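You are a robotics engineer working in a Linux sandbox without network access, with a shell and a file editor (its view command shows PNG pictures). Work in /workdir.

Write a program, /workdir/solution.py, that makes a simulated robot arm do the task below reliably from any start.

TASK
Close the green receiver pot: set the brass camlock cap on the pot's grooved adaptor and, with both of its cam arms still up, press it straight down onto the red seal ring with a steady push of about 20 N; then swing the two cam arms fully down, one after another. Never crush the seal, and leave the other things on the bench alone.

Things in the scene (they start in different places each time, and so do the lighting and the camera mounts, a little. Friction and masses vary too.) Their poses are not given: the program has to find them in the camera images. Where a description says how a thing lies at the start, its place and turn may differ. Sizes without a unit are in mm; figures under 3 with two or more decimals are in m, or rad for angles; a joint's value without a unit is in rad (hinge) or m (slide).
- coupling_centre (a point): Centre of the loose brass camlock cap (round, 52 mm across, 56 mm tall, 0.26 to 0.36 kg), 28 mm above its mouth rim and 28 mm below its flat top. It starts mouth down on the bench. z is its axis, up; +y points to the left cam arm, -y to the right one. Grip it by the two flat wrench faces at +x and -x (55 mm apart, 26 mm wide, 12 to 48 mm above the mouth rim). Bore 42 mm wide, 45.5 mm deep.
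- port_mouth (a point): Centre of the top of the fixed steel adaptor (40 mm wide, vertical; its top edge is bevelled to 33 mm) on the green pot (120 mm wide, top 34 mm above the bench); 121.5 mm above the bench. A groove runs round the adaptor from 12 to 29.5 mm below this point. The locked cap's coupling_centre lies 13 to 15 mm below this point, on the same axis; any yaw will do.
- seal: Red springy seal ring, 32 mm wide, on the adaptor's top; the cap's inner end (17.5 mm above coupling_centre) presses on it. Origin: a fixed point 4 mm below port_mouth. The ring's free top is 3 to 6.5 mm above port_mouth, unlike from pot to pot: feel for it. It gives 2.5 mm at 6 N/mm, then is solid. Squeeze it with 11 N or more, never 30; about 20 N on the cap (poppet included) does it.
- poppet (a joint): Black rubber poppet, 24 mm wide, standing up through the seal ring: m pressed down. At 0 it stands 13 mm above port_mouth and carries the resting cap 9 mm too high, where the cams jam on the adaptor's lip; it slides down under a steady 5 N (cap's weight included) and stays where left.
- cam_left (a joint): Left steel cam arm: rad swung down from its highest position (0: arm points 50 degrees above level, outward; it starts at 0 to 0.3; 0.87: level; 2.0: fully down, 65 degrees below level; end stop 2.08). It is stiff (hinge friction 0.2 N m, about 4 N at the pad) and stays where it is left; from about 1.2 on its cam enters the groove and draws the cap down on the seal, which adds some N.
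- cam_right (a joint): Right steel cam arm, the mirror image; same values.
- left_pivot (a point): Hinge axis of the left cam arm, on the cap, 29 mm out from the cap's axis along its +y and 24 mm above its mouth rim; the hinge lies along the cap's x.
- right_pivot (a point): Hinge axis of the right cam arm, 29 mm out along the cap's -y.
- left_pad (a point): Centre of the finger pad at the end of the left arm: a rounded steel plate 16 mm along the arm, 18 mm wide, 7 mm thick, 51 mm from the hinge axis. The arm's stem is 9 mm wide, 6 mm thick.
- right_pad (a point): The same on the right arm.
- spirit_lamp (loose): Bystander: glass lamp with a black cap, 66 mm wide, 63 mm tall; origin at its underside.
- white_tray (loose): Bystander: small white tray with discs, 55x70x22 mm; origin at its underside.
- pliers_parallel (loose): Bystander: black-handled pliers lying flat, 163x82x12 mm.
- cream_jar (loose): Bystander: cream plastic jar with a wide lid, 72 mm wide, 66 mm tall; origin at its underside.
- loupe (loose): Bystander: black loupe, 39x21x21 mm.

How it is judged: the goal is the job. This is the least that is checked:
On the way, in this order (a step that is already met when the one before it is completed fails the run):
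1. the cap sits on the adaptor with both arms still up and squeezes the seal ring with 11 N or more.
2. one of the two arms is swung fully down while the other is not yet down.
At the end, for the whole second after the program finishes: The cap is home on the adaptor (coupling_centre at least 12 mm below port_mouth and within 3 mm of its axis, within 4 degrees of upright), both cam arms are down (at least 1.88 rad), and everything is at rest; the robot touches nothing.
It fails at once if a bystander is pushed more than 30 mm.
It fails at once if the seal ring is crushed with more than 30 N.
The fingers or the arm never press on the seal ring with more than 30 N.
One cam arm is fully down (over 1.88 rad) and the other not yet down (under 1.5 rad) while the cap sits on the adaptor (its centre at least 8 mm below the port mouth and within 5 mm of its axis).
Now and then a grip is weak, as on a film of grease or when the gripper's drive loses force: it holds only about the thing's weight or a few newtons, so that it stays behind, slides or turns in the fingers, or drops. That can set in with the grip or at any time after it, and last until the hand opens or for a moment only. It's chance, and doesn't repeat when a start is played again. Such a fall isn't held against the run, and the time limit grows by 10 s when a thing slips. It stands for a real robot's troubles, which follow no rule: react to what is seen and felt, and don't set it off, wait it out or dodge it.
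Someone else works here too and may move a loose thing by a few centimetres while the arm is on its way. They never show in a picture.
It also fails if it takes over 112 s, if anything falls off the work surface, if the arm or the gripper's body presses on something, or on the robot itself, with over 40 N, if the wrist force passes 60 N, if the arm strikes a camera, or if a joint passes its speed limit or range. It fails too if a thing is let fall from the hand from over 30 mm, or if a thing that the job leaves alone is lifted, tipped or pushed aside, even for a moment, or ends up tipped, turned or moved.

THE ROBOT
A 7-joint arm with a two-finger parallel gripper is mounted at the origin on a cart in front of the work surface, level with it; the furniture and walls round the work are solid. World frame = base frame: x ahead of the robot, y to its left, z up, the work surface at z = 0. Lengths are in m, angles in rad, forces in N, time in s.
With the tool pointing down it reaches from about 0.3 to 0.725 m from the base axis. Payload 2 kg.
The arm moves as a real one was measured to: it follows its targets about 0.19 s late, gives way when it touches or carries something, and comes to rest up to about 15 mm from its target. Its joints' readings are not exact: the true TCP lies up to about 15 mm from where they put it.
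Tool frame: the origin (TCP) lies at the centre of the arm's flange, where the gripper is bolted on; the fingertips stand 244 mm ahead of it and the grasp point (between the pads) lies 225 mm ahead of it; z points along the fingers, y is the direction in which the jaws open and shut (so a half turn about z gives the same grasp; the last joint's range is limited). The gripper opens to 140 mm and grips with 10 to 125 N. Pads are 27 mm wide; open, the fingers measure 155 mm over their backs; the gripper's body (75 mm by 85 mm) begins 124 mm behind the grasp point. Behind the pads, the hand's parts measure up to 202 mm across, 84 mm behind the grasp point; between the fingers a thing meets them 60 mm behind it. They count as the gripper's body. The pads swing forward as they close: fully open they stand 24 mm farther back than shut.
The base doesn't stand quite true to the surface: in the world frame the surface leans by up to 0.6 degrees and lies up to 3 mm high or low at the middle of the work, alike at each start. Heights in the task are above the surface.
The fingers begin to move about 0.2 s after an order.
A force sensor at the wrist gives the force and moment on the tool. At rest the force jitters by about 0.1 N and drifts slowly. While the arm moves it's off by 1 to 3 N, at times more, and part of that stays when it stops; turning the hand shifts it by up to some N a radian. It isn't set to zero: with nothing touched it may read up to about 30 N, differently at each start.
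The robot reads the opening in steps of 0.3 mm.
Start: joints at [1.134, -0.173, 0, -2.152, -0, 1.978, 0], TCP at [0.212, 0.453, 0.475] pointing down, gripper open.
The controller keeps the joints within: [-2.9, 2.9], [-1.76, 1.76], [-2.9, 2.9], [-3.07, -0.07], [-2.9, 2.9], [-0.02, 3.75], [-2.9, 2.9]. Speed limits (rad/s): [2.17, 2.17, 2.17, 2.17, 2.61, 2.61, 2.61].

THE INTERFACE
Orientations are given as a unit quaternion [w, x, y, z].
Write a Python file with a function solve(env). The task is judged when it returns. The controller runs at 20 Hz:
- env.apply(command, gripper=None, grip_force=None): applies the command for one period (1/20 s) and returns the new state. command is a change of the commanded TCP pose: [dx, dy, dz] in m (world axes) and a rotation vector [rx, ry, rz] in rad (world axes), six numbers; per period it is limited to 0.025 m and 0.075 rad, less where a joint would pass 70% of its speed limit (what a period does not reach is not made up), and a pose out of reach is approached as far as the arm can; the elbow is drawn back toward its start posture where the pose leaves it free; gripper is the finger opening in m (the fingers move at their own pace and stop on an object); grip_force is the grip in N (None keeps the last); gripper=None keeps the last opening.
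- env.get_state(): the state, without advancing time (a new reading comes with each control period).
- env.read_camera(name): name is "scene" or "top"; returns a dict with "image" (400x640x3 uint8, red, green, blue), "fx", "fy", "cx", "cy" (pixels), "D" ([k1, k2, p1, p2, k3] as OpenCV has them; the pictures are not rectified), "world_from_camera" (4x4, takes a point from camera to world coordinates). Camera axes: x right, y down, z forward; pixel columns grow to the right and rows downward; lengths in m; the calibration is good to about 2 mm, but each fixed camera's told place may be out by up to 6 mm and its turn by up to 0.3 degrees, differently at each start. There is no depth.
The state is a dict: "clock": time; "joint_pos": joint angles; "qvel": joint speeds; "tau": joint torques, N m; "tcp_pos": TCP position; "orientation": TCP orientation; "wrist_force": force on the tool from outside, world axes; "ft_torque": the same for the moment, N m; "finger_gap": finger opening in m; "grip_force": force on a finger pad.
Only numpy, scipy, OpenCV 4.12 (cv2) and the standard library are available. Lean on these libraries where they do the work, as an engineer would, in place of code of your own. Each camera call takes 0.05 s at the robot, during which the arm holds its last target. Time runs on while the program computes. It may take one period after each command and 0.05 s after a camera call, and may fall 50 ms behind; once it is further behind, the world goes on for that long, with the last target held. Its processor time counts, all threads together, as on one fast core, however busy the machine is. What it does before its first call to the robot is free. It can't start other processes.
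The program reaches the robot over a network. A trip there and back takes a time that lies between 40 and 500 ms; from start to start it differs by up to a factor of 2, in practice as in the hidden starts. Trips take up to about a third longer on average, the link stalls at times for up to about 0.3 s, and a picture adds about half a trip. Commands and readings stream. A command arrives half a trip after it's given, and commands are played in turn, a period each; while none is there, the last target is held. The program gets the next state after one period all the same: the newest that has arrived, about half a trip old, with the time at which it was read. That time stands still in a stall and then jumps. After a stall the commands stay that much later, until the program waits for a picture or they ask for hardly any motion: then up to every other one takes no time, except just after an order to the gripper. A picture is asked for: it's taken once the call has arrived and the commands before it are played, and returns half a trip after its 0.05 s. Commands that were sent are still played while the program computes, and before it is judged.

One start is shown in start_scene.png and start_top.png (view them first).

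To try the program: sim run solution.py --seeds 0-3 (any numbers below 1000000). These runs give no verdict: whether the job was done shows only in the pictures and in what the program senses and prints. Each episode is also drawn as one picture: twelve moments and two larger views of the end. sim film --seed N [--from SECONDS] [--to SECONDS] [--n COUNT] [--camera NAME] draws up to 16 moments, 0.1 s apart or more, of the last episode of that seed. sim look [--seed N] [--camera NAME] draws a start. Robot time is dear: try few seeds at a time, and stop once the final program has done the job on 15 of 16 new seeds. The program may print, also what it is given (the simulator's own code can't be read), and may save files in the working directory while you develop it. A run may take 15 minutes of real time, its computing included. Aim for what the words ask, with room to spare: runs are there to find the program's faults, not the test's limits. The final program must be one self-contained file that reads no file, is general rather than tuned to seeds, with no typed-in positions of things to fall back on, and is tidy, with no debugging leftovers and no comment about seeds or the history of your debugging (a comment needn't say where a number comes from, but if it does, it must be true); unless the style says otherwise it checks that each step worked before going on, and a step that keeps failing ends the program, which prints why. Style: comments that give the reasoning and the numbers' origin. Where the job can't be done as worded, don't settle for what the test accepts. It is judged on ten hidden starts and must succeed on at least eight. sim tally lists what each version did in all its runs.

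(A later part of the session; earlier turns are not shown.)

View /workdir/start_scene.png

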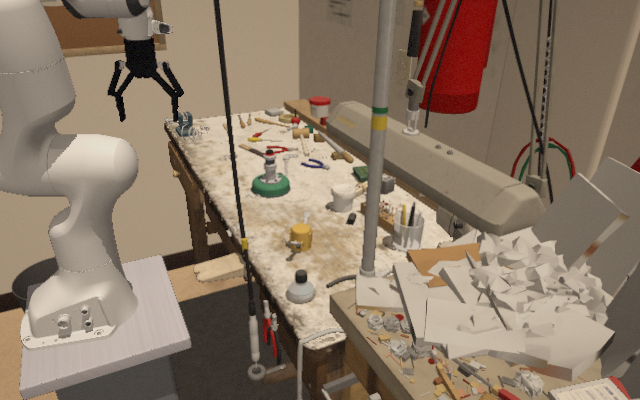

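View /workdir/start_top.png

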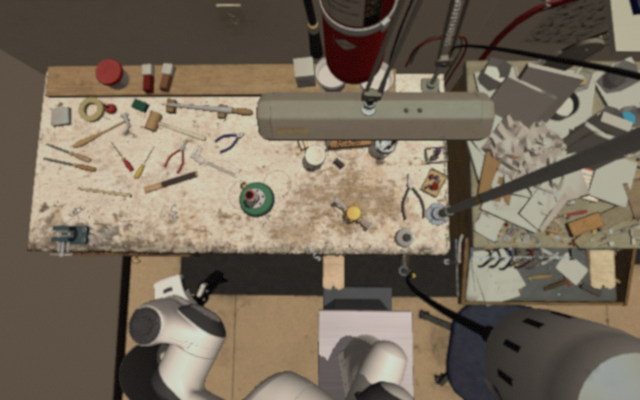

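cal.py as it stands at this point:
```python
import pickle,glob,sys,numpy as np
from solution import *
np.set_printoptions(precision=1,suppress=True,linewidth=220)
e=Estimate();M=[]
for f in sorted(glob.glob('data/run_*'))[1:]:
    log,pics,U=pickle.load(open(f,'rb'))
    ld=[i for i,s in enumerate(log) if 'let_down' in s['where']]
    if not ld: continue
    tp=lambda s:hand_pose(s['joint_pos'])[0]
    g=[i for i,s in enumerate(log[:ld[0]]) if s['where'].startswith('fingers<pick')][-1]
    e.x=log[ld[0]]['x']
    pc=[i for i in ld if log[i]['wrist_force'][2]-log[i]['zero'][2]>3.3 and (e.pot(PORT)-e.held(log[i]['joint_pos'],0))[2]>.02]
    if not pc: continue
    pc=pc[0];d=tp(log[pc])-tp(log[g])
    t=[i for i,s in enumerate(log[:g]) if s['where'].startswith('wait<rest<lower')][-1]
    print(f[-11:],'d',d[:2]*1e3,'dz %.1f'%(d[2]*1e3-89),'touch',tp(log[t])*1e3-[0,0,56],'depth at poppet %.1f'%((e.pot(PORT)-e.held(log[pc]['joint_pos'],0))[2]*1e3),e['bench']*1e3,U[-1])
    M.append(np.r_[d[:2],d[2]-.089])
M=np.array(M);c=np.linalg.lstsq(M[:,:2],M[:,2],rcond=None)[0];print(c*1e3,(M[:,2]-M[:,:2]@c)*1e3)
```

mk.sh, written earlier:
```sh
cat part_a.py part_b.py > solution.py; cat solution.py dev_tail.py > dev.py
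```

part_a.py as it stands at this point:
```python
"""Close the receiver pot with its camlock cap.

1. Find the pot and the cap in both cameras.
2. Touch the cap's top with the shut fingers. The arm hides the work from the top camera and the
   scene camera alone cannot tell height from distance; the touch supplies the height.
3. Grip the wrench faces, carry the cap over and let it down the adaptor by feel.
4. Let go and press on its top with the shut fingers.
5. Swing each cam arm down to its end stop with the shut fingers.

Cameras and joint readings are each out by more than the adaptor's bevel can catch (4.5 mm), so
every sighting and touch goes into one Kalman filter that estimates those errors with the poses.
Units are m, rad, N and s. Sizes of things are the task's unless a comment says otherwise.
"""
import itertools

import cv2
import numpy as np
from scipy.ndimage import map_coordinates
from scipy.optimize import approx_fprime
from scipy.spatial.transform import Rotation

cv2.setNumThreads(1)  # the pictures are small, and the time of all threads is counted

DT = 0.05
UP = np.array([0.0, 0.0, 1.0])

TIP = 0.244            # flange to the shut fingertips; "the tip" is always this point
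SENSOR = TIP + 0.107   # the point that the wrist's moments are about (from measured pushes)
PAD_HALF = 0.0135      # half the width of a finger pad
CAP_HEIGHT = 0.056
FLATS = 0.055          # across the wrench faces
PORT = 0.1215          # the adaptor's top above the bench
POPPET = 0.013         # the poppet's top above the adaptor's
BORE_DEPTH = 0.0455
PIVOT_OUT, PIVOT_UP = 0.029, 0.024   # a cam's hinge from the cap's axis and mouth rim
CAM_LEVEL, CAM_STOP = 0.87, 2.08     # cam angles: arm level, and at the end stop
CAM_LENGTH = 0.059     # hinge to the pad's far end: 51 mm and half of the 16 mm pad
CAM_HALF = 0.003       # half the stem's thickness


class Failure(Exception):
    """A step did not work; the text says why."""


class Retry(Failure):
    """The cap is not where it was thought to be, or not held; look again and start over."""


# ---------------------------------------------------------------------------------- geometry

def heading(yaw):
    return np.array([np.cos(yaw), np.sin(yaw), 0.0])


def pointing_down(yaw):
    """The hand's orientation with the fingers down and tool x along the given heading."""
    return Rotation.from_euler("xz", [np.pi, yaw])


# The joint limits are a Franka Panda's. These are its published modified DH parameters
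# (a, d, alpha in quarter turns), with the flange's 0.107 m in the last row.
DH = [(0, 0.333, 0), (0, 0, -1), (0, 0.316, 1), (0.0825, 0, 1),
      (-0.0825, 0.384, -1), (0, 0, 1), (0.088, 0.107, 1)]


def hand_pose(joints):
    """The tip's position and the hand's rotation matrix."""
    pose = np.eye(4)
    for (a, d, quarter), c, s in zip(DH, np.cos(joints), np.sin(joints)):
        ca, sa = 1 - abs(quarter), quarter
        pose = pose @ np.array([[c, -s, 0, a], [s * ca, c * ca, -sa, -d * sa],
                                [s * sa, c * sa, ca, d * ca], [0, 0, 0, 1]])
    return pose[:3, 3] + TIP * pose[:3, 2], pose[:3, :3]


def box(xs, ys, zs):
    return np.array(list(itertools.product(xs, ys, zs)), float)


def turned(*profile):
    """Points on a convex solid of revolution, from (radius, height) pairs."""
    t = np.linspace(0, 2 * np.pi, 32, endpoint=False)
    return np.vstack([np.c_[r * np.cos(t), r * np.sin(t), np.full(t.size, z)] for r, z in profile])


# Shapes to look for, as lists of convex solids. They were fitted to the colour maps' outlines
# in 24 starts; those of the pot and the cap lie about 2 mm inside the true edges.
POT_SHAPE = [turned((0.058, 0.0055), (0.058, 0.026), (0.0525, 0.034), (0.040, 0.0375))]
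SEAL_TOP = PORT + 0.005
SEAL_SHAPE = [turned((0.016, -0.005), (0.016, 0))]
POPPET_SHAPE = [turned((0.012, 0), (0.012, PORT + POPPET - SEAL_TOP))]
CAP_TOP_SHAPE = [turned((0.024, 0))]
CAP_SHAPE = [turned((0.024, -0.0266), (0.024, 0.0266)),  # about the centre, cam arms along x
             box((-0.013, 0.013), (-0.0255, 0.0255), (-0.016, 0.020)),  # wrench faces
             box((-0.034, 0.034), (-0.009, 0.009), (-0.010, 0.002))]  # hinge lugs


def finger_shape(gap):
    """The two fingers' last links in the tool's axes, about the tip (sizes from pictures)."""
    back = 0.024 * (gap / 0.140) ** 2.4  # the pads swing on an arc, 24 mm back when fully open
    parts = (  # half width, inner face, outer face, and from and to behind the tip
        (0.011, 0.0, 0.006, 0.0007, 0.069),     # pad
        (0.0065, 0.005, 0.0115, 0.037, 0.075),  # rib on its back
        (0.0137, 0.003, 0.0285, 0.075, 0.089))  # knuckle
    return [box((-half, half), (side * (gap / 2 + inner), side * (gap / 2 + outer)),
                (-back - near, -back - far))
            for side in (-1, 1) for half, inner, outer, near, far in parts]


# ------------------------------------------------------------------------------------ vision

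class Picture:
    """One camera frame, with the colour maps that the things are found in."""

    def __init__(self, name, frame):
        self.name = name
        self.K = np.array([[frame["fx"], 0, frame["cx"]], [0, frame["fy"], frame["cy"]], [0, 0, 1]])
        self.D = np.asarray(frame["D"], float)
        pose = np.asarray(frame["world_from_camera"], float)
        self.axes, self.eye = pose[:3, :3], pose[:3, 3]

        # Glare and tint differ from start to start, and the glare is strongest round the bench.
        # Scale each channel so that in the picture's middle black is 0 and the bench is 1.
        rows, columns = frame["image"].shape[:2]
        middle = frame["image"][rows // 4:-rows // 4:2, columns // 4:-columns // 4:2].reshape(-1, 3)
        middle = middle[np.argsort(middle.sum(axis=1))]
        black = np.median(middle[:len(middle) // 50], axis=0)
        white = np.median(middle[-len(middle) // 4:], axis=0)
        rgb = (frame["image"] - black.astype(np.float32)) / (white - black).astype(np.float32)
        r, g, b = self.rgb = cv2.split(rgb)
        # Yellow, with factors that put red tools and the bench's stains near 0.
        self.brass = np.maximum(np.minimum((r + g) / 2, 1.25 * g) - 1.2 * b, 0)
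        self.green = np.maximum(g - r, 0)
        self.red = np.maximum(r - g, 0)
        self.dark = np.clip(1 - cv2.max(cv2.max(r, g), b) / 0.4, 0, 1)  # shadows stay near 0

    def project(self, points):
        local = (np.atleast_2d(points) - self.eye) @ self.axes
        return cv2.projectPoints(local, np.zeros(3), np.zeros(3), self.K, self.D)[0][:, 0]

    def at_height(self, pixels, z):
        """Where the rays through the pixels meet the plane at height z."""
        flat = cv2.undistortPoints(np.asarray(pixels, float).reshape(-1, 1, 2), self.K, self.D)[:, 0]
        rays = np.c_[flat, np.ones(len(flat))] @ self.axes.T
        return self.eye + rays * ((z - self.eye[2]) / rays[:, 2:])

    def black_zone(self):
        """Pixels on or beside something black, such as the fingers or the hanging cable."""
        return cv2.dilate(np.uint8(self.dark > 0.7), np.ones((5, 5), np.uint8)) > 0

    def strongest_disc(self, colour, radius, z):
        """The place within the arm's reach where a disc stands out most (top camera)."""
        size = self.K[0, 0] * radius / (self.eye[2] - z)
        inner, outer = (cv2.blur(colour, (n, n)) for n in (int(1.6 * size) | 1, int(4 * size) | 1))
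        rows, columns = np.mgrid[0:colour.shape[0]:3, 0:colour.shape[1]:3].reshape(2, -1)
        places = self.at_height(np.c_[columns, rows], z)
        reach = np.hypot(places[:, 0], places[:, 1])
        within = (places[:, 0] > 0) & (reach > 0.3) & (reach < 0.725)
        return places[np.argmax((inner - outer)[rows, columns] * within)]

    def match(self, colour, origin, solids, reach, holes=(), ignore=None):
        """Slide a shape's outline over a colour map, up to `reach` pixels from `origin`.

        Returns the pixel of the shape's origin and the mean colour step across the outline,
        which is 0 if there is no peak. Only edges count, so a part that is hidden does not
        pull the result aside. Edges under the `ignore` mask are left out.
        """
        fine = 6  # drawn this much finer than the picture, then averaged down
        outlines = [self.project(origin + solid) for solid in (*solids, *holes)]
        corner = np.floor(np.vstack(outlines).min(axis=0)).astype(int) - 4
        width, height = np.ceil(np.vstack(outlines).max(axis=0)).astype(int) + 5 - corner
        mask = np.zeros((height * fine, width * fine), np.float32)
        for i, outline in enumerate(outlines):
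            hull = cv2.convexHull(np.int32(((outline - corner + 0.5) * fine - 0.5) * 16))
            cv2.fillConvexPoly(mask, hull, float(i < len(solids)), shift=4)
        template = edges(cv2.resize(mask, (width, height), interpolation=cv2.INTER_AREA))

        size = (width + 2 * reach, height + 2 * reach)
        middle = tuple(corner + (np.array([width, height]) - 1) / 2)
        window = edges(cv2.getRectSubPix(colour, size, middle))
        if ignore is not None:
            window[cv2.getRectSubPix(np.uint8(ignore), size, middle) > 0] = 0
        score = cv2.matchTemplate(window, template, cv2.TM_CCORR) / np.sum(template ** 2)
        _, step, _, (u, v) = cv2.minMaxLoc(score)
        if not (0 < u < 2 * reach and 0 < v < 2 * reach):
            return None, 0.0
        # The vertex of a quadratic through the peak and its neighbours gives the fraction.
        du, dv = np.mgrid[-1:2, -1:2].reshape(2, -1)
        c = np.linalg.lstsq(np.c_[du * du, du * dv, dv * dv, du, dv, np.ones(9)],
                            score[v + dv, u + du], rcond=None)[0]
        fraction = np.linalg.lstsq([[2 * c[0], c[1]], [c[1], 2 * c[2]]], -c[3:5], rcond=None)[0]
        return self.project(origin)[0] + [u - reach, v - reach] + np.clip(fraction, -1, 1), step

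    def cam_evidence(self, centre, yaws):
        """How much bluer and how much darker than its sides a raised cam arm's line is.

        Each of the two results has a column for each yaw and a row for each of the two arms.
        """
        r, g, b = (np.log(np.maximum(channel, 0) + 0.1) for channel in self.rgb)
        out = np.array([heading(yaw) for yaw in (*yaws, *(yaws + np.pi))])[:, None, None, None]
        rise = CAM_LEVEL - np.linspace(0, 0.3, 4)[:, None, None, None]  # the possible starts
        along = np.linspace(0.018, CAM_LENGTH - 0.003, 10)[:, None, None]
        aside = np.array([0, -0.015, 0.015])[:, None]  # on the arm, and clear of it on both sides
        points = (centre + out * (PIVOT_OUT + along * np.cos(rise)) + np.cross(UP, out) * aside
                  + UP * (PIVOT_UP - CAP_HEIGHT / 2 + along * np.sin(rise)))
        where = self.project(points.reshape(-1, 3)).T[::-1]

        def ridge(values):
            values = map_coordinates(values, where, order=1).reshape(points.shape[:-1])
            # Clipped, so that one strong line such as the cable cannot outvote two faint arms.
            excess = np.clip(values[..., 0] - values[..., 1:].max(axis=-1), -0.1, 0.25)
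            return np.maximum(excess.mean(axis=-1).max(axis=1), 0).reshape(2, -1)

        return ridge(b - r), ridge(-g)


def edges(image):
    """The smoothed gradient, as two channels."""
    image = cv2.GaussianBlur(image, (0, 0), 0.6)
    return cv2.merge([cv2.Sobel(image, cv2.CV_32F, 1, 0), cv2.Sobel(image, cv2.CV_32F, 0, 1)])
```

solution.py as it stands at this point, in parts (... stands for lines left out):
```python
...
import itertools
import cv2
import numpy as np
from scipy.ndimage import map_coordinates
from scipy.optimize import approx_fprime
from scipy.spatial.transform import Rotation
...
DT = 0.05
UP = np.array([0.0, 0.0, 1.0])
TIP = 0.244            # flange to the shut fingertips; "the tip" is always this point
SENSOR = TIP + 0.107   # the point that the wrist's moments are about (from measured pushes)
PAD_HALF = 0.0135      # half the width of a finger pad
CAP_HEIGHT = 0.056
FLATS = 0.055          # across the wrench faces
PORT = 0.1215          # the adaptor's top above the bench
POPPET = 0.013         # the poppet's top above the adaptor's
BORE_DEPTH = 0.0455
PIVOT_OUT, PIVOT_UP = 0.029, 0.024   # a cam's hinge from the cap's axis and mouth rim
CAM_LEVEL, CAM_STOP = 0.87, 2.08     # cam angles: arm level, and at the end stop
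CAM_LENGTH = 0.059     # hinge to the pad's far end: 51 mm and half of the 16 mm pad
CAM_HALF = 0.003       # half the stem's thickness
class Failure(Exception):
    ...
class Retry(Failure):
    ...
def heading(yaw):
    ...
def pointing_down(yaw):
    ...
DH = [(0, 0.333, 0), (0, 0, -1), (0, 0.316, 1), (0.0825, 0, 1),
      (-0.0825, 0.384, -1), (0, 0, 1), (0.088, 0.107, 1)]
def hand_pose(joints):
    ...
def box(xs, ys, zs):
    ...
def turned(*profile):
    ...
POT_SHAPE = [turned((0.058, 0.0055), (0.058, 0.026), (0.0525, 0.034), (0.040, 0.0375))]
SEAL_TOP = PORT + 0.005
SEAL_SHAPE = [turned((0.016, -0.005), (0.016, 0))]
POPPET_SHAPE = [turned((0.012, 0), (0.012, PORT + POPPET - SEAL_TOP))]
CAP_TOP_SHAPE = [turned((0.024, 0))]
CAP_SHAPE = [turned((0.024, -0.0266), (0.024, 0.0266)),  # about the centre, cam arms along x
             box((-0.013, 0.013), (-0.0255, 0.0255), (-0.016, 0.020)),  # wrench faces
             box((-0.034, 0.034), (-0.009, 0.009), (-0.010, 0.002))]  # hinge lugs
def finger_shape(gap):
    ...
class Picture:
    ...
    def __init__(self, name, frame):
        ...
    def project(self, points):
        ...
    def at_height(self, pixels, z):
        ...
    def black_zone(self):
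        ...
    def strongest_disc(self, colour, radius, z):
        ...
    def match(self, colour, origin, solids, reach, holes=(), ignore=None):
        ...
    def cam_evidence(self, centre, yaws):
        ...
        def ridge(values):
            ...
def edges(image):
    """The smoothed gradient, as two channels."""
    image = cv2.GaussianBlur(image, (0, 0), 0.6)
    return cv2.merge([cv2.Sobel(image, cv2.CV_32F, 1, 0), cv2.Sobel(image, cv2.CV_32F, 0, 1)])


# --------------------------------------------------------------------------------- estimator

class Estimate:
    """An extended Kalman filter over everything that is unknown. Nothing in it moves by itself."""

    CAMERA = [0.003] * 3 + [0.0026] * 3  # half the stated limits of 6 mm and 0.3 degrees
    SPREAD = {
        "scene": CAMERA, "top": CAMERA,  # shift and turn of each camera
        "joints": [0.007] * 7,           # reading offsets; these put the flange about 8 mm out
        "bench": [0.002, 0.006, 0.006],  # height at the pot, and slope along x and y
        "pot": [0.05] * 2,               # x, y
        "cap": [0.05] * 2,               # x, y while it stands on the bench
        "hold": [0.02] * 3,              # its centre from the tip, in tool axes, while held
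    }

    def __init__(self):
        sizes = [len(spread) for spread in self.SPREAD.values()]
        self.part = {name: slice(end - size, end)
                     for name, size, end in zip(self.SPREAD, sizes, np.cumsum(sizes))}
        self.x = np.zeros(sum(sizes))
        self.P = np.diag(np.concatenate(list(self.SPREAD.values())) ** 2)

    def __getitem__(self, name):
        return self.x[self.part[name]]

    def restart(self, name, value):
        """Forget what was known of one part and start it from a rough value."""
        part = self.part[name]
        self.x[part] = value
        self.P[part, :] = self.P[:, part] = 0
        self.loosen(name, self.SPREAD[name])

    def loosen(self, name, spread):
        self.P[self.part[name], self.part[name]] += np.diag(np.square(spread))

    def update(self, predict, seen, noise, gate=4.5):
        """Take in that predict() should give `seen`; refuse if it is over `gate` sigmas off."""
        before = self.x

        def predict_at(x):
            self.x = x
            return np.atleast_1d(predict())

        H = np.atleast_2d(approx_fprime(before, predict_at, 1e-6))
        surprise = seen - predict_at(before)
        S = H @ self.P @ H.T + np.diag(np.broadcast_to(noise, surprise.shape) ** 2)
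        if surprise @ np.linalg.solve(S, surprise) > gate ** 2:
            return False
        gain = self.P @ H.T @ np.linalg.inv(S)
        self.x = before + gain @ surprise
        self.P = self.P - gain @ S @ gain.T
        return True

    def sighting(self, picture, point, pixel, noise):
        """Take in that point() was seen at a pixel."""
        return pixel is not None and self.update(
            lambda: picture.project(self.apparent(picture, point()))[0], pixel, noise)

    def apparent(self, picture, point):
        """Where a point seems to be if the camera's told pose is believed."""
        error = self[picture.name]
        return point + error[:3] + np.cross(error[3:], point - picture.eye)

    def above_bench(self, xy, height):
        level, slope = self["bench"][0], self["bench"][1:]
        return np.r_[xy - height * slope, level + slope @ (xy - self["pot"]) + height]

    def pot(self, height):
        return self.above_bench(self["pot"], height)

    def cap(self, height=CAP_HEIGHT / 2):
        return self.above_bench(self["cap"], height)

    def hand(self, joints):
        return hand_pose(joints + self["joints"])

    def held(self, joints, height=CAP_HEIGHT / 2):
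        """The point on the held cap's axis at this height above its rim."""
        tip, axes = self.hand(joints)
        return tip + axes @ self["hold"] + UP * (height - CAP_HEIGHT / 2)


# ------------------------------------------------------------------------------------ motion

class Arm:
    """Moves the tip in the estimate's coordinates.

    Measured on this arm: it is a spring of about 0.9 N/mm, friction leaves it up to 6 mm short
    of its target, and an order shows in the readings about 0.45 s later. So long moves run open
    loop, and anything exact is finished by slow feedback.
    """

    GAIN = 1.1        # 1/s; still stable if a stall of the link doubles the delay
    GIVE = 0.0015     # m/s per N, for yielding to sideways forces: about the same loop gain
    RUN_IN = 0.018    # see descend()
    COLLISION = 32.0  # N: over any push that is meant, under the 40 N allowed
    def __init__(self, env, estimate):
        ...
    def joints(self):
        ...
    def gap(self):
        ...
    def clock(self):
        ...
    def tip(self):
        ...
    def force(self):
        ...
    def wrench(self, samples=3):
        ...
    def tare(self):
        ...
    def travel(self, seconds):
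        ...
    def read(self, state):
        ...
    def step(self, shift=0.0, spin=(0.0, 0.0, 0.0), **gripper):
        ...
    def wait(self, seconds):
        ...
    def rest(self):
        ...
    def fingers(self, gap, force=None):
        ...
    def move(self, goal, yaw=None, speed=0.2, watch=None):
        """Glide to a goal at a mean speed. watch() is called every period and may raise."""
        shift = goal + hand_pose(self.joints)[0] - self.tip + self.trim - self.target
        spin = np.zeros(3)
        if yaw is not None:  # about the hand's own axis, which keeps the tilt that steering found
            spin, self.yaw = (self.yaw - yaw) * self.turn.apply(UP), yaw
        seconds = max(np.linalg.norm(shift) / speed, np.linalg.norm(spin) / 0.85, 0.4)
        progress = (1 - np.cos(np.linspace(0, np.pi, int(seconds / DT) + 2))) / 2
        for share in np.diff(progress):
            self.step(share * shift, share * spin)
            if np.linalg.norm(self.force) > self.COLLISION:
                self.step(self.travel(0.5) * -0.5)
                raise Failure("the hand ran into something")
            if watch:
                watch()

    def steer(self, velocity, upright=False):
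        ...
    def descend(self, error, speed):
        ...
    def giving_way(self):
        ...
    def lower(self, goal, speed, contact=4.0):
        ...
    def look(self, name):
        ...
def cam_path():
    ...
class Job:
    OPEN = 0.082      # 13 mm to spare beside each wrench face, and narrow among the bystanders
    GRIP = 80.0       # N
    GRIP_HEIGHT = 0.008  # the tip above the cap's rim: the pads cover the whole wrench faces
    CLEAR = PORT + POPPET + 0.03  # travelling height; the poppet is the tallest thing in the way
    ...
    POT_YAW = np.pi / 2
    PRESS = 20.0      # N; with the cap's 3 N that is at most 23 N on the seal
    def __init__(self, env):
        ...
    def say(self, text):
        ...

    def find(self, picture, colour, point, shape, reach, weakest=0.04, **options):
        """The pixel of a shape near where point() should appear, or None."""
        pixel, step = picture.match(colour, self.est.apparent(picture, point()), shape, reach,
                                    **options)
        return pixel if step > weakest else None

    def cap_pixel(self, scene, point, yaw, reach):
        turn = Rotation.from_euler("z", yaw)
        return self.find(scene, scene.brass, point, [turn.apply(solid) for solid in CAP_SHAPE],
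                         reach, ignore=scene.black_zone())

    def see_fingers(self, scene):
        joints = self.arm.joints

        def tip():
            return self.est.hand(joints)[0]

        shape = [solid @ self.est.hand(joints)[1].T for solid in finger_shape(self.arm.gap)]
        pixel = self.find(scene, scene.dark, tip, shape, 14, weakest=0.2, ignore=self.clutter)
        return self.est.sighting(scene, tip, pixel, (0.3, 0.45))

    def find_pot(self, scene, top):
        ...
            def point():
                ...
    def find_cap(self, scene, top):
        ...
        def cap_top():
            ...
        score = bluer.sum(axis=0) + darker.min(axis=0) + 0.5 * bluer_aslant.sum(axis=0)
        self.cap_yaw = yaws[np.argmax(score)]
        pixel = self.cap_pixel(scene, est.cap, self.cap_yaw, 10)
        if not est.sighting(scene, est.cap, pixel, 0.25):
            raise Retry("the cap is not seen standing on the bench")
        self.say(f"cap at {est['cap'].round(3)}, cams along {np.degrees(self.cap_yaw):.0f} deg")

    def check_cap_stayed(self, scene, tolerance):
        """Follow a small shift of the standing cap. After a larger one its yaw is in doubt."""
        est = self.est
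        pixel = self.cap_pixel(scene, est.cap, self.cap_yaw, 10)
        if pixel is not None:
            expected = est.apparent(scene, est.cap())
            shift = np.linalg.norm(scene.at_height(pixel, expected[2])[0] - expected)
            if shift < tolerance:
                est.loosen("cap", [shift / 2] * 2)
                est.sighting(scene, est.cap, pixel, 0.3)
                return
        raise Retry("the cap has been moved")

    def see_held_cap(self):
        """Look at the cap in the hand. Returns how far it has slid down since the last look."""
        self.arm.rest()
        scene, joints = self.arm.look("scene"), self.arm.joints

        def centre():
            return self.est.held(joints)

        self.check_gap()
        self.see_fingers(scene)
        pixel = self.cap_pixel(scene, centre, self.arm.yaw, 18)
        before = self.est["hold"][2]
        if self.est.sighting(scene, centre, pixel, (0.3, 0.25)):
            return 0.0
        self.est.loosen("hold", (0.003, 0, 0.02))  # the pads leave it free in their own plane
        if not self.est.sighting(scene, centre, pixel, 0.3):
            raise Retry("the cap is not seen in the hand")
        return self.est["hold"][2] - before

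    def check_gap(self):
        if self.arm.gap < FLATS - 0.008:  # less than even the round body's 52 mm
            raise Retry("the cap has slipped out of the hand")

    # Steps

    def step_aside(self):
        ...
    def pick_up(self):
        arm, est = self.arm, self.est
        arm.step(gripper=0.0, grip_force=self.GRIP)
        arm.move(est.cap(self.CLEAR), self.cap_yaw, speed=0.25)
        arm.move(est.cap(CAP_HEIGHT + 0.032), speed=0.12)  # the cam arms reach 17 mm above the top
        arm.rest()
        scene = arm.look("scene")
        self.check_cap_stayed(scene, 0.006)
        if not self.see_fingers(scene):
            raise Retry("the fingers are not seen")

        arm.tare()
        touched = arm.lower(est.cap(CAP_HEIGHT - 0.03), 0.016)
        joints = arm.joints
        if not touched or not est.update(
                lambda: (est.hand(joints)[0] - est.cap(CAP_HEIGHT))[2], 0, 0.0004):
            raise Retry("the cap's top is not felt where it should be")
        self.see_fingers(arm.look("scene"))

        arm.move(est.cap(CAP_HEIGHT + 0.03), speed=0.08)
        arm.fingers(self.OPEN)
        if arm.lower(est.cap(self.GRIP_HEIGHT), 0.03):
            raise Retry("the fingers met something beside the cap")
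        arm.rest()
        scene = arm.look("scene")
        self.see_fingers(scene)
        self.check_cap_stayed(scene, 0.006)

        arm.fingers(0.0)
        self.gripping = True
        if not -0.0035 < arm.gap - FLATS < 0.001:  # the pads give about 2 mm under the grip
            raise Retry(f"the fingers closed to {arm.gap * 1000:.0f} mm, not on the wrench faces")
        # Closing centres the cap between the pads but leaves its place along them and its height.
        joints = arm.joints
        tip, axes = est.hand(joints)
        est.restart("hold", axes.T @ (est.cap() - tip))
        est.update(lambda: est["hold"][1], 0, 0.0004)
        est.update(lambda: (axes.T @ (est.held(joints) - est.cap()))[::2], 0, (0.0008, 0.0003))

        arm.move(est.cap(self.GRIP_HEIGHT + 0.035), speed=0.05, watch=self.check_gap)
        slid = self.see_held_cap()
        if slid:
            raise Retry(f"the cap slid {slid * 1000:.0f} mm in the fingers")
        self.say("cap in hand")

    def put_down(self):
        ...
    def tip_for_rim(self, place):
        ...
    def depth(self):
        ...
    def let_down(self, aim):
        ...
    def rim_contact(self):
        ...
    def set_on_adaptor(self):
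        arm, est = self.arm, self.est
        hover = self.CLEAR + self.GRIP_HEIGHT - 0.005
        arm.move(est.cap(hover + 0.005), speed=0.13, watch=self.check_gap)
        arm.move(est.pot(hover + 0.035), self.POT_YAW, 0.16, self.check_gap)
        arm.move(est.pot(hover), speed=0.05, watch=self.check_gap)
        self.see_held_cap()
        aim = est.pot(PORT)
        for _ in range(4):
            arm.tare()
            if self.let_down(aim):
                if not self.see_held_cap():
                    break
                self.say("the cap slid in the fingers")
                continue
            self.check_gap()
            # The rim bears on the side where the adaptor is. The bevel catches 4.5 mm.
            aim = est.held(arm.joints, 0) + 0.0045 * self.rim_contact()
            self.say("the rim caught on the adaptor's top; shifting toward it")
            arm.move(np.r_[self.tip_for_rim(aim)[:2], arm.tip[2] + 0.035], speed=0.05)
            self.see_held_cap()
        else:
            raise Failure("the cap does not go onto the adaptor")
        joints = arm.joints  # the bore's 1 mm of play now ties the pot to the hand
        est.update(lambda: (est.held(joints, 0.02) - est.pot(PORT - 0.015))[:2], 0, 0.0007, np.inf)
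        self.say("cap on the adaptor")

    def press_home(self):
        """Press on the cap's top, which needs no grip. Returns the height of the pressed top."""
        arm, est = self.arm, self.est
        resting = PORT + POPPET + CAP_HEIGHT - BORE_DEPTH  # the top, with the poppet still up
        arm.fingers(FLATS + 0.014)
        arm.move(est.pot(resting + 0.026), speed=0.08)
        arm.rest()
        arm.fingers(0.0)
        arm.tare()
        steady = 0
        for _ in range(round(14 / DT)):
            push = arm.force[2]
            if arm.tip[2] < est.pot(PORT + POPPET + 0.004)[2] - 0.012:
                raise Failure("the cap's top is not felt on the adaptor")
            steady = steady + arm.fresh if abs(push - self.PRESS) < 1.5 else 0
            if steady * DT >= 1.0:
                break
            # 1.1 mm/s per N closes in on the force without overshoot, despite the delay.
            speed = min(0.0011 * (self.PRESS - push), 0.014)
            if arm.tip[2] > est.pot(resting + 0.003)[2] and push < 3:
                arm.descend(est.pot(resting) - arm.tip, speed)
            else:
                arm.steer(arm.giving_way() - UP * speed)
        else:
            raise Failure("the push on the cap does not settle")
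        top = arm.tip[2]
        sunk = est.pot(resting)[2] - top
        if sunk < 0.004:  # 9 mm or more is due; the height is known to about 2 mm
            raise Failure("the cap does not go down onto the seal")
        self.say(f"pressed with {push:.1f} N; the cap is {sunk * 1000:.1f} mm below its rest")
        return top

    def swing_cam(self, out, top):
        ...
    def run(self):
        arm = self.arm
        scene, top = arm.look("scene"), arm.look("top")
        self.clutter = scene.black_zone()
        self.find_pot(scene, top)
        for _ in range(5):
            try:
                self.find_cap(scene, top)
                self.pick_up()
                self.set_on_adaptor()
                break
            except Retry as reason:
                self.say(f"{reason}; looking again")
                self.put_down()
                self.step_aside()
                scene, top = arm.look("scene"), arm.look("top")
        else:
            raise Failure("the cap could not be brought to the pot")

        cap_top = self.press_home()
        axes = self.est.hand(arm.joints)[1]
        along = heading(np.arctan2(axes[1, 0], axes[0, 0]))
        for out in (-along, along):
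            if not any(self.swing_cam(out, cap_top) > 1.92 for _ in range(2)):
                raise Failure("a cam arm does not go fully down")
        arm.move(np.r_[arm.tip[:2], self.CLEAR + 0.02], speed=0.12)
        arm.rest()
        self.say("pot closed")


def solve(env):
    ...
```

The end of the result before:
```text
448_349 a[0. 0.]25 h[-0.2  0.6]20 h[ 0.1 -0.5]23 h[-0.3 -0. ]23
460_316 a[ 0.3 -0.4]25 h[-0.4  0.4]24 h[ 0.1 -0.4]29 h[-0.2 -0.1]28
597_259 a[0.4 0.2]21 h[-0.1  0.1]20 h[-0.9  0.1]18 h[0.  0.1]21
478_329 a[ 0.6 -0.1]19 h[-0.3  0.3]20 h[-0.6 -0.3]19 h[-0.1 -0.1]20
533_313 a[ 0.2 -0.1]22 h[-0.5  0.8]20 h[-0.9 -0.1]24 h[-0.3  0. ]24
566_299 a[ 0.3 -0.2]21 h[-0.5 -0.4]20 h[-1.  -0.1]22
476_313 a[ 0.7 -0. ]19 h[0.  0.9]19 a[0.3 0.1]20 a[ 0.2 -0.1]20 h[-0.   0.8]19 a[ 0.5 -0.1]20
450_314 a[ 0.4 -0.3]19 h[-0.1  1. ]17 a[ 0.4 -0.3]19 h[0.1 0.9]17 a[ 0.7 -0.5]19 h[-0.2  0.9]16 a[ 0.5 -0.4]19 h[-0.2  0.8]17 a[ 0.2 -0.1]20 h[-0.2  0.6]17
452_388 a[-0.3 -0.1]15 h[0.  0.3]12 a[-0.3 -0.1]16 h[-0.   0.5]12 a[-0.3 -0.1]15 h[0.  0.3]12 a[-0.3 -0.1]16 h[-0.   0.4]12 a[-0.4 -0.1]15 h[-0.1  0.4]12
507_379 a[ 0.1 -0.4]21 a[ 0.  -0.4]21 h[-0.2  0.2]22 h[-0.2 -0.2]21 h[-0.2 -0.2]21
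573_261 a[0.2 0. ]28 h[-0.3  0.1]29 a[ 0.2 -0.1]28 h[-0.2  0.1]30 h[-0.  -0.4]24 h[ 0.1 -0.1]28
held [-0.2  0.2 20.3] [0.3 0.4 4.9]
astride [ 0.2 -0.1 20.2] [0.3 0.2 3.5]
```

```bash
cd /workdir; python3 - <<'E'
s=open('part_a.py').read()
def rep(a,b):
    global s
    assert a in s,a
    s=s.replace(a,b)
rep('''

def finger_shape''','''CAM_SHAPES = [  # stem and pad of both arms, in the middle of their starting range
    (Rotation.from_euler("y", 0.15 - CAM_LEVEL).apply(box(along, (-half, half), (-0.004, 0.004)))
     + [PIVOT_OUT, 0, PIVOT_UP - CAP_HEIGHT / 2]) * [side, 1, 1]
    for side in (-1, 1) for along, half in (((-0.006, 0.045), 0.0045), ((0.043, CAM_LENGTH), 0.009))]


def finger_shape''')
rep("self.dark > 0.7","self.dark > 0.6")
rep("PAD_HALF =","PAD_HALF =")
rep("PIVOT_OUT, PIVOT_UP =","RESTING = PORT + POPPET - BORE_DEPTH + CAP_HEIGHT  # the cap's top when it rests on the poppet\nPIVOT_OUT, PIVOT_UP =")
open('part_a.py','w').write(s)
s=open('part_b.py').read()
a=s.index("    def cap_pixel");b=s.index("    def see_fingers")
s=s[:a]+'''    def cap_pixel(self, scene, point, yaw, reach, between_fingers=False):
        turn = Rotation.from_euler("z", yaw)
        holes = []
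        if between_fingers:  # so little outline is left that what covers it must be drawn too
            tip, axes = self.est.hand(self.arm.joints)
            parts = [tip - point() + solid @ axes.T for solid in finger_shape(self.arm.gap)]
            parts += [turn.apply(solid) for solid in CAM_SHAPES]
            holes = [part for part in parts if part.mean(axis=0)[:2] @ (scene.eye - tip)[:2] > 0]
        return self.find(scene, scene.brass, point, [turn.apply(solid) for solid in CAP_SHAPE],
                         reach, holes=holes, ignore=self.clutter)

'''+s[b:]
a=s.index("    def check_cap_stayed");b=s.index("    def check_gap")
s=s[:a]+'''    def check_cap_stayed(self, scene, between_fingers=False):
        """Follow a small shift of the standing cap. After a larger one its yaw is in doubt."""
        est = self.est
        pixel = self.cap_pixel(scene, est.cap, self.cap_yaw, 10, between_fingers)
        if pixel is not None:
            expected = est.apparent(scene, est.cap())
            shift = np.linalg.norm(scene.at_height(pixel, expected[2])[0] - expected)
            if shift < 0.008:
                if not between_fingers:  # half hidden, it is seen too poorly to follow
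                    est.loosen("cap", [shift / 2] * 2)
                    est.sighting(scene, est.cap, pixel, 0.25)
                return
        raise Retry("the cap has been moved")

    def see_held_cap(self):
        """Look at the cap in the hand. Returns whether it has slid since the last look."""
        self.arm.rest()
        scene, joints = self.arm.look("scene"), self.arm.joints

        def centre():
            return self.est.held(joints)

        self.check_gap()
        self.see_fingers(scene)
        pixel = self.cap_pixel(scene, centre, self.arm.yaw, 18, between_fingers=True)
        if pixel is None or self.est.sighting(scene, centre, pixel, 0.5, gate=3.5):
            return False  # if it is not seen, the gap still shows that it is there
        before = self.est["hold"][2]
        self.est.loosen("hold", (0.003, 0, 0.02))  # the pads leave it free in their own plane
        self.est.sighting(scene, centre, pixel, 0.5)
        slid = self.est["hold"][2] - before
        if abs(slid) > 0.003:
            self.say(f"the cap has slid {slid * 1000:.0f} mm in the fingers")
        return abs(slid) > 0.003

    def cap_is_on_adaptor(self, scene):
        def centre():  # halfway between resting on the poppet and pressed home
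            return self.est.pot(RESTING - 0.005 - CAP_HEIGHT / 2)

        return self.cap_pixel(scene, centre, self.POT_YAW, 4) is not None

'''+s[b:]
rep('''    def sighting(self, picture, point, pixel, noise):''','''    def sighting(self, picture, point, pixel, noise, gate=4.5):''')
rep("[0], pixel, noise)","[0], pixel, noise, gate)")
rep("        self.check_cap_stayed(scene, 0.006)\n        if not","        self.check_cap_stayed(scene)\n        if not")
rep('''        self.see_fingers(arm.look("scene"))

        arm.move(est.cap(CAP_HEIGHT + 0.03), speed=0.08)
''','''        arm.move(est.cap(CAP_HEIGHT + 0.03), speed=0.08)
        arm.rest()
        scene = arm.look("scene")
        self.see_fingers(scene)
        self.check_cap_stayed(scene)  # the touch can drag it a few millimetres

''')
rep("self.check_cap_stayed(scene, 0.006)","self.check_cap_stayed(scene, between_fingers=True)")
rep('''        slid = self.see_held_cap()
        if slid:
            raise Retry(f"the cap slid {slid * 1000:.0f} mm in the fingers")
''','''        if self.see_held_cap():
            raise Retry("the grip does not hold")
''')
rep('''                self.say("the cap slid in the fingers")
''','')
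rep('''        resting = PORT + POPPET + CAP_HEIGHT - BORE_DEPTH  # the top, with the poppet still up
''','')
s=s.replace("pot(resting","pot(RESTING")
rep("est.pot(PORT + POPPET + 0.004)[2] - 0.012","est.pot(RESTING - 0.02)[2]")
rep('''                scene, top = arm.look("scene"), arm.look("top")
        else:''','''                scene, top = arm.look("scene"), arm.look("top")
                if self.cap_is_on_adaptor(scene):  # it slid out of the hand into place
                    arm.move(self.est.pot(self.CLEAR + 0.02), self.POT_YAW)
                    break
        else:''')
rep('''        self.say("cap on the adaptor")
''','''        arm.fingers(FLATS + 0.014)
        arm.move(est.pot(RESTING + 0.026), speed=0.08)
        self.say("cap on the adaptor")
''')
rep('''        arm.fingers(FLATS + 0.014)
        arm.move(est.pot(RESTING + 0.026), speed=0.08)
        arm.rest()
''','''        arm.rest()
''')
rep('''        for share in np.diff(progress):
            self.step(share * shift, share * spin)
            if np.linalg.norm(self.force) > self.COLLISION:
                self.step(self.travel(0.5) * -0.5)
                raise Failure("the hand ran into something")
''','''        limit = np.linalg.norm(self.force) + self.COLLISION  # a move may start from a push
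        for share in np.diff(progress):
            self.step(share * shift, share * spin)
            if np.linalg.norm(self.force) > limit:
                for _ in range(4):  # take the target back to where the tip is
                    self.step(np.clip(hand_pose(self.joints)[0] - self.target, -0.014, 0.014))
                raise Failure("the hand ran into something")
''')
rep("COLLISION = 32.0  # N: over any push that is meant, under the 40 N allowed","COLLISION = 16.0  # N; well over the cap's weight plus the sensor's error in motion")
rep('''        self.x = np.zeros(sum(sizes))
''','''        self.x = np.zeros(sum(sizes))
        self["bench"][2] = 0.007  # the base's lean is the same at every start; found by touching
''')
rep('"bench": [0.002, 0.006, 0.006]','"bench": [0.002, 0.005, 0.004]')
open('part_b.py','w').write(s)
E
sh mk.sh; sim run dev.py --seeds 5-8 | grep -v drawn; python3 cal.py
```

```text
seed 5: ran (62.26 s, 0.05 s of it while the program computed)
  peaks (forces smoothed over 0.04 s; joint_speed as a share of its limit): {'wrist_N': 19.48, 'joint_speed': 0.42}
  printed:
      0.6 s  cap at [0.452 0.147], cams along 88 deg
     16.2 s  cap in hand
     29.5 s  cap on the adaptor
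     39.2 s  pressed with 19.1 N; the cap is 10.9 mm below its rest
     47.6 s  cam arm swung to 2.21 rad, held by 11.3 N
     58.2 s  cam arm swung to 2.11 rad, held by 10.2 N
     60.5 s  pot closed
    567_300 find_pot[ 0.1 -1.2] find_pot[-0.1 -0. ] find_pot[-0.2  0.6] find_cap[-1.1 -0.1] find_cap[1.  0.4] check_cap_[0.2 0. ] see_finger[-2.7  0.3] pick_up[0.5] see_finger[0.  0.2] check_cap_[ 0.3 -0.1] see_finger[0.1 0.4] pick_up[1.] pick_up[ 0. -0.] see_finger[0.2 0.1] see_held_c[-0.4 -0.4] see_finger[-0.4 -0.3] see_held_c[-0.7 -0.1] see_finger[ 0.1 -0.1] see_held_c[-0.6  0.2] set_on_ada[-0.1  0.3]
    joints [ 4.2 -1.4  3.9 -3.1  4.9 -2.9 -0. ] bench [-0.3  0.1  8.1] hold [  1.2  -0.2 -21. ]
seed 6: ran (59.97 s, 0.05 s of it while the program computed)
  peaks (forces smoothed over 0.04 s; joint_speed as a share of its limit): {'wrist_N': 19.23, 'joint_speed': 0.63}
  printed:
      0.5 s  cap at [0.549 0.16 ], cams along 126 deg
     15.8 s  cap in hand
     28.7 s  cap on the adaptor
     38.0 s  pressed with 18.9 N; the cap is 9.9 mm below its rest
     46.8 s  cam arm swung to 2.25 rad, held by 14.0 N
     56.0 s  cam arm swung to 2.04 rad, held by 10.5 N
     58.3 s  pot closed
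    449_318 find_pot[-1.5 -1.7] find_pot[-0. -0.] find_pot[-0.8 -1.2] find_cap[-1.  -0.7] find_cap[0.2 0.1] check_cap_[0.1 0.1] see_finger[-2.8 -0.8] pick_up[-1.] see_finger[-0.1  0.1] check_cap_[ 0.3 -0. ] see_finger[0.2 0.2] pick_up[1.7] pick_up[ 0. -0.] see_finger[0.2 0.3] see_held_c[-0.1  0.9] see_finger[0.1 0.7] see_held_c[-0.3 -0.1] see_finger[0.3 0.2] see_held_c[-0.2  0.6] set_on_ada[-1.5 -1. ]
    joints [ 6.6 -2.2  5.8 -4.1  2.  -3.2 -0.2] bench [ 0.3 -1.9  7.2] hold [  2.2  -0.3 -20.1]
seed 7: ran (64.26 s, 0.05 s of it while the program computed)
  peaks (forces smoothed over 0.04 s; joint_speed as a share of its limit): {'wrist_N': 20.65, 'joint_speed': 0.38}
  printed:
      0.7 s  cap at [0.513 0.252], cams along 18 deg
     16.8 s  cap in hand
     30.8 s  cap on the adaptor
     40.0 s  pressed with 19.3 N; the cap is 10.4 mm below its rest
     49.2 s  cam arm swung to 2.27 rad, held by 15.8 N
     59.8 s  cam arm swung to 2.05 rad, held by 10.0 N
     62.4 s  pot closed
    453_388 find_pot[-1.7  0.4] find_pot[-0.4 -0. ] find_pot[-0.6  0.5] find_cap[-0.9 -1. ] find_cap[0.1 0.1] check_cap_[0.1 0.2] see_finger[-2.7  0.2] pick_up[-0.3] see_finger[ 0.  -0.1] check_cap_[ 0.2 -0. ] see_finger[-0.1 -0.2] pick_up[-0.6] pick_up[0. 0.] see_finger[0.  0.2] see_held_c[0.  0.4] see_finger[0.3 0.2] see_held_c[-1.   0.1] see_finger[ 0.6 -0.2] see_held_c[-0.4  0. ] set_on_ada[-0.9  1. ]
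    joints [ 4.3 -0.1  4.6 -3.9 -0.5 -1.3  0.1] bench [-0.3 -1.5  6.5] hold [  0.   -0.3 -22.3]
seed 8: ran (65.52 s, 0.1 s of it while the program computed)
  peaks (forces smoothed over 0.04 s; joint_speed as a share of its limit): {'wrist_N': 19.42, 'joint_speed': 0.61}; upsets: ['coupling was moved 16 mm at 2.3 s']
  printed:
      0.5 s  cap at [0.495 0.133], cams along 120 deg
      4.4 s  the cap has been moved; looking again
      6.6 s  cap at [0.504 0.146], cams along 122 deg
     21.4 s  cap in hand
     34.0 s  cap on the adaptor
     43.4 s  pressed with 19.1 N; the cap is 10.1 mm below its rest
     52.1 s  cam arm swung to 2.25 rad, held by 12.6 N
     61.5 s  cam arm swung to 2.04 rad, held by 10.3 N
     63.8 s  pot closed
    475_316 find_pot[-1.2 -0.2] find_pot[-0.1 -0.1] find_pot[1.3 0.3] find_cap[ 0.7 -0. ] find_cap[ 0.8 -0.2] find_cap[-0.2 -0. ] find_cap[0.1 0.2] check_cap_[-0.   0.2] see_finger[-2. -0.] pick_up[0.1] see_finger[-0.  0.] check_cap_[ 0.6 -0.1] see_finger[0.3 0.1] pick_up[2.] pick_up[0. 0.] see_finger[0.1 0. ] see_held_c[-0.1  0.8] see_finger[-0.   0.8] see_held_c[-0.3  0.1] see_finger[0.3 0.5] see_held_c[-0.2  0.1] set_on_ada[-0.5  0.2]
    joints [ 4.5 -0.9  3.  -3.3  2.5 -2.1 -0.1] bench [-0.3 -1.8  7.2] hold [  1.6  -0.2 -20.3]
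4 run
448_349.pkl d [-53.9 241.4] dz 2.1 touch [504.8 108.7  -0.7] depth at poppet 31.7 [-0.3 -3.   3.5] set_on_ada[-2.1  0.4]
597_259.pkl d [ 94.8 163.7] dz 1.9 touch [504.3  85.5  -0.9] depth at poppet 31.2 [-1.1 -0.4  3.8] set_on_ada[0.1 1.6]
533_313.pkl d [-12.6 249.1] dz 4.9 touch [553.1  58.6  -0.9] depth at poppet 29.7 [-1.1 -0.5  6.3] set_on_ada[-0.3  2.3]
507_379.pkl d [-60.5 307.9] dz 2.5 touch [574.5  68.8  -0.8] depth at poppet 31.9 [-0.1 -2.2  4.9] set_on_ada[-0.4  0.6]
573_261.pkl d [-22.4 212.1] dz 1.7 touch [598.7  44.7  -0.8] depth at poppet 31.8 [-0.2 -2.5  3.9] set_on_ada[-0.8  0.6]
449_318.pkl d [-100.1  159.1] dz 1.2 touch [554.5 153.8  -0. ] depth at poppet 32.7 [ 0.4 -0.5  7.4] set_on_ada[-1.5 -1. ]
567_300.pkl d [111.7 149.4] dz 1.8 touch [459.6 142.6  -0.6] depth at poppet 32.0 [-0.3  0.2  7.9] set_on_ada[-0.1  0.3]
453_388.pkl d [-60.8 137.6] dz 1.8 touch [519.6 248.4   0.6] depth at poppet 31.7 [-0.3 -0.3  6.1] set_on_ada[-0.9  1. ]
475_316.pkl d [-31.4 168.2] dz 1.5 touch [509.7 142.1  -0.4] depth at poppet 32.4 [-0.2 -1.   6.9] set_on_ada[-0.5  0.2]
[ 3.3 11.1] [-0.5 -0.3  2.2 -0.7 -0.5 -0.2 -0.3  0.5 -0.2]
```

```bash
cd /workdir; for v in "a 0.0075,0" "b -0.004,-0.009"; do set -- $v; cat dev.py - > inj_$1.py <<E
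_ld=Job.let_down
def _bad(self,aim,st=[0]):
    st[0]+=1
    r=_ld(self,aim+(np.array([$2,0]) if st[0]==1 else 0))
    print('let_down',r,'depth %.1f'%(self.depth()*1e3),'off',((self.est.held(self.arm.joints,0)-self.est.pot(PORT))[:2]*1e3).round(1),self.arm.force.round(1));return r
Job.let_down=_bad
_rc=Job.rim_contact
def _r(self):
    r=_rc(self);print('dir',r.round(2));return r
Job.rim_contact=_r
def _stop(self): raise Failure('test over')
Job.press_home=_stop
E
done
cat dev.py - > inj_c.py <<'E'
_so=Job.see_held_cap
def _s(self,st=[0]):
    st[0]+=1
    if st[0] in (1,3):
        self.arm.rest();self.arm.step(gripper=0.0565);self.arm.step();self.arm.step(gripper=0.0)
    return _so(self)
Job.see_held_cap=_s
def _stop(self): raise Failure('test over')
Job.press_home=_stop
E
sim run inj_a.py --seeds 40 | cut -c1-400; sim run inj_b.py --seeds 41| cut -c1-400; sim run inj_c.py --seeds 42
```

```text
seed 40: ran (51.38 s, 0.05 s of it while the program computed)
  peaks (forces smoothed over 0.04 s; joint_speed as a share of its limit): {'wrist_N': 9.01, 'joint_speed': 0.42}
  printed:
      0.7 s  cap at [0.459 0.198], cams along 14 deg
     16.9 s  cap in hand
    let_down False depth -4.1 off [10.1  1.6] [-2.2 -1.4 11.2]
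    dir [-0.95  0.3   0.  ]
     28.1 s  the rim caught on the adaptor's top; shifting toward it
    let_down False depth -4.3 off [7.7 3.2] [-1.3 -0.7 10. ]
    dir [-0.44 -0.9   0.  ]
     36.9 s  the rim caught on the adaptor's top; shifting toward it
    let_down True depth 32.5 off [ 2.5 -1.7] [-2.3 -1.   5.1]
     49.5 s  cap on the adaptor
     49.5 s  stopped: test over
    553_356 find_pot[ 0.4 -1.9] find_pot[-0.3 -0.1] find_pot[ 0.7 -4.5] find_cap[-2.2 -0.8] find_cap[ 0.7 -0.3] check_cap_[ 0.1 -0. ] see_finger[-3.4  0.9] pick_up[3.3] see_finger[-0.   0.1] check_cap_[ 0.1 -0.2] see_finger[ 0.1 -0.1] pick_up[-0.4] pick_up[-0.  0.] see_finger[-0.2 -0.4] see_held_c[-0.1 -0. ] see_finger[0.  0.6] see_held_c[-0.5  0.3] see_finger[0.2 0.1] see_held_c[-0.2  0.2] see_fi
    joints [ 5.5 -0.6  4.9 -4.3 -0.6 -2.5  0.1] bench [-0.6 -2.3  8.8] hold [ -0.3  -0.4 -21.8]
seed 40 drawn, picture: /workdir/pics/film_42_40.png
1 run
seed 41: ran (30.96 s, 0.05 s of it while the program computed)
  peaks (forces smoothed over 0.04 s; joint_speed as a share of its limit): {'wrist_N': 7.08, 'joint_speed': 0.29}; upsets: ['coupling was moved 15 mm at 1.8 s']
  printed:
      0.6 s  cap at [0.445 0.175], cams along -18 deg
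      4.0 s  the cap has been moved; looking again
      6.3 s  cap at [0.447 0.161], cams along -18 deg
     12.1 s  the cap's top is not felt where it should be; looking again
     14.6 s  cap at [0.45  0.154], cams along -18 deg
     17.2 s  the fingers are not seen; looking again
     19.5 s  cap at [0.45  0.154], cams along -18 deg
     22.1 s  the fingers are not seen; looking again
     24.4 s  cap at [0.45  0.155], cams along -18 deg
     27.0 s  the fingers are not seen; looking again
     29.2 s  stopped: the cap could not be brought to the pot
    515_367 find_pot[-1.  -0.3] find_pot[-0.2 -0.2] find_pot[ 2.4 -0.5] find_cap[-1.  -0.5] find_cap[0.2 0.1] find_cap[ 0.6 -1. ] find_cap[0.1 0.1] check_cap_[0.  0.2] see_finger[-3.7 -7. ] pick_up[-11.6]REFUSED find_cap[ 2.4 -2. ] find_cap[0.  0.1] check_cap_[0.  0.4] see_finger[0.6 6.9]REFUSED find_cap[ 2.5 -2. ] find_cap[-0.  0.] check_cap_[0.  0.3] see_finger[0.5 6.9]REFUSED find_cap[ 2.5 -2. 
    joints [ 13.9 -13.2  13.5   7.3   5.5  -0.6   0. ] bench [-1.7  0.6  7.1] hold [0. 0. 0.]
seed 41 drawn, picture: /workdir/pics/film_43_41.png
1 run
seed 42: ran (53.23 s, 0.05 s of it while the program computed)
  peaks (forces smoothed over 0.04 s; joint_speed as a share of its limit): {'wrist_N': 11.18, 'joint_speed': 0.29}
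  printed:
      0.7 s  cap at [0.495 0.196], cams along 58 deg
     17.8 s  the cap has slid 14 mm in the fingers
     17.8 s  the grip does not hold; looking again
     23.5 s  cap at [0.495 0.196], cams along 60 deg
     39.5 s  cap in hand
     44.4 s  the cap has slid 33 mm in the fingers
     51.4 s  cap on the adaptor
     51.4 s  stopped: test over
    468_367 find_pot[ 0.5 -1.4] find_pot[-0.1 -0.1] find_pot[0.2 1. ] find_cap[-1.2 -0.7] find_cap[0.  0.4] check_cap_[0.  0.1] see_finger[-1.9  0.6] pick_up[0.3] see_finger[ 0.1 -0. ] check_cap_[0.1 0. ] see_finger[0.2 0.4] pick_up[0.1] pick_up[-0. -0.] see_finger[-0.1  0.1] see_held_c[0.3 4.4]REFUSED see_held_c[0.3 4.4] find_cap[-1.  -0.6] find_cap[0. 0.] check_cap_[0.  0.1] see_finger[-0. -0.] pick_up[0.] see_finger[ 0. -0.] check_cap_[ 0. -0.] see_finger[0.1 0.1] pick_up[0.7] pick_up[-0.  0.] see_finger[-0.2  0.3] see_held_c[ 0.1 -0.2] see_finger[-0.2  0.1] see_held_c[-0.3 10.7]REFUSED see_held_c[-0.3 10.7] see_finger[0.2 0.1] see_held_c[-0.1  0.3] set_on_ada[-0.9  0.3]
    joints [ 3.   1.2  1.3 -2.1  4.1 -2.6 -0.1] bench [-0.5 -1.3  7.7] hold [ 2.5 -0.1 12. ]
seed 42 drawn, picture: /workdir/pics/film_44_42.png
1 run
```

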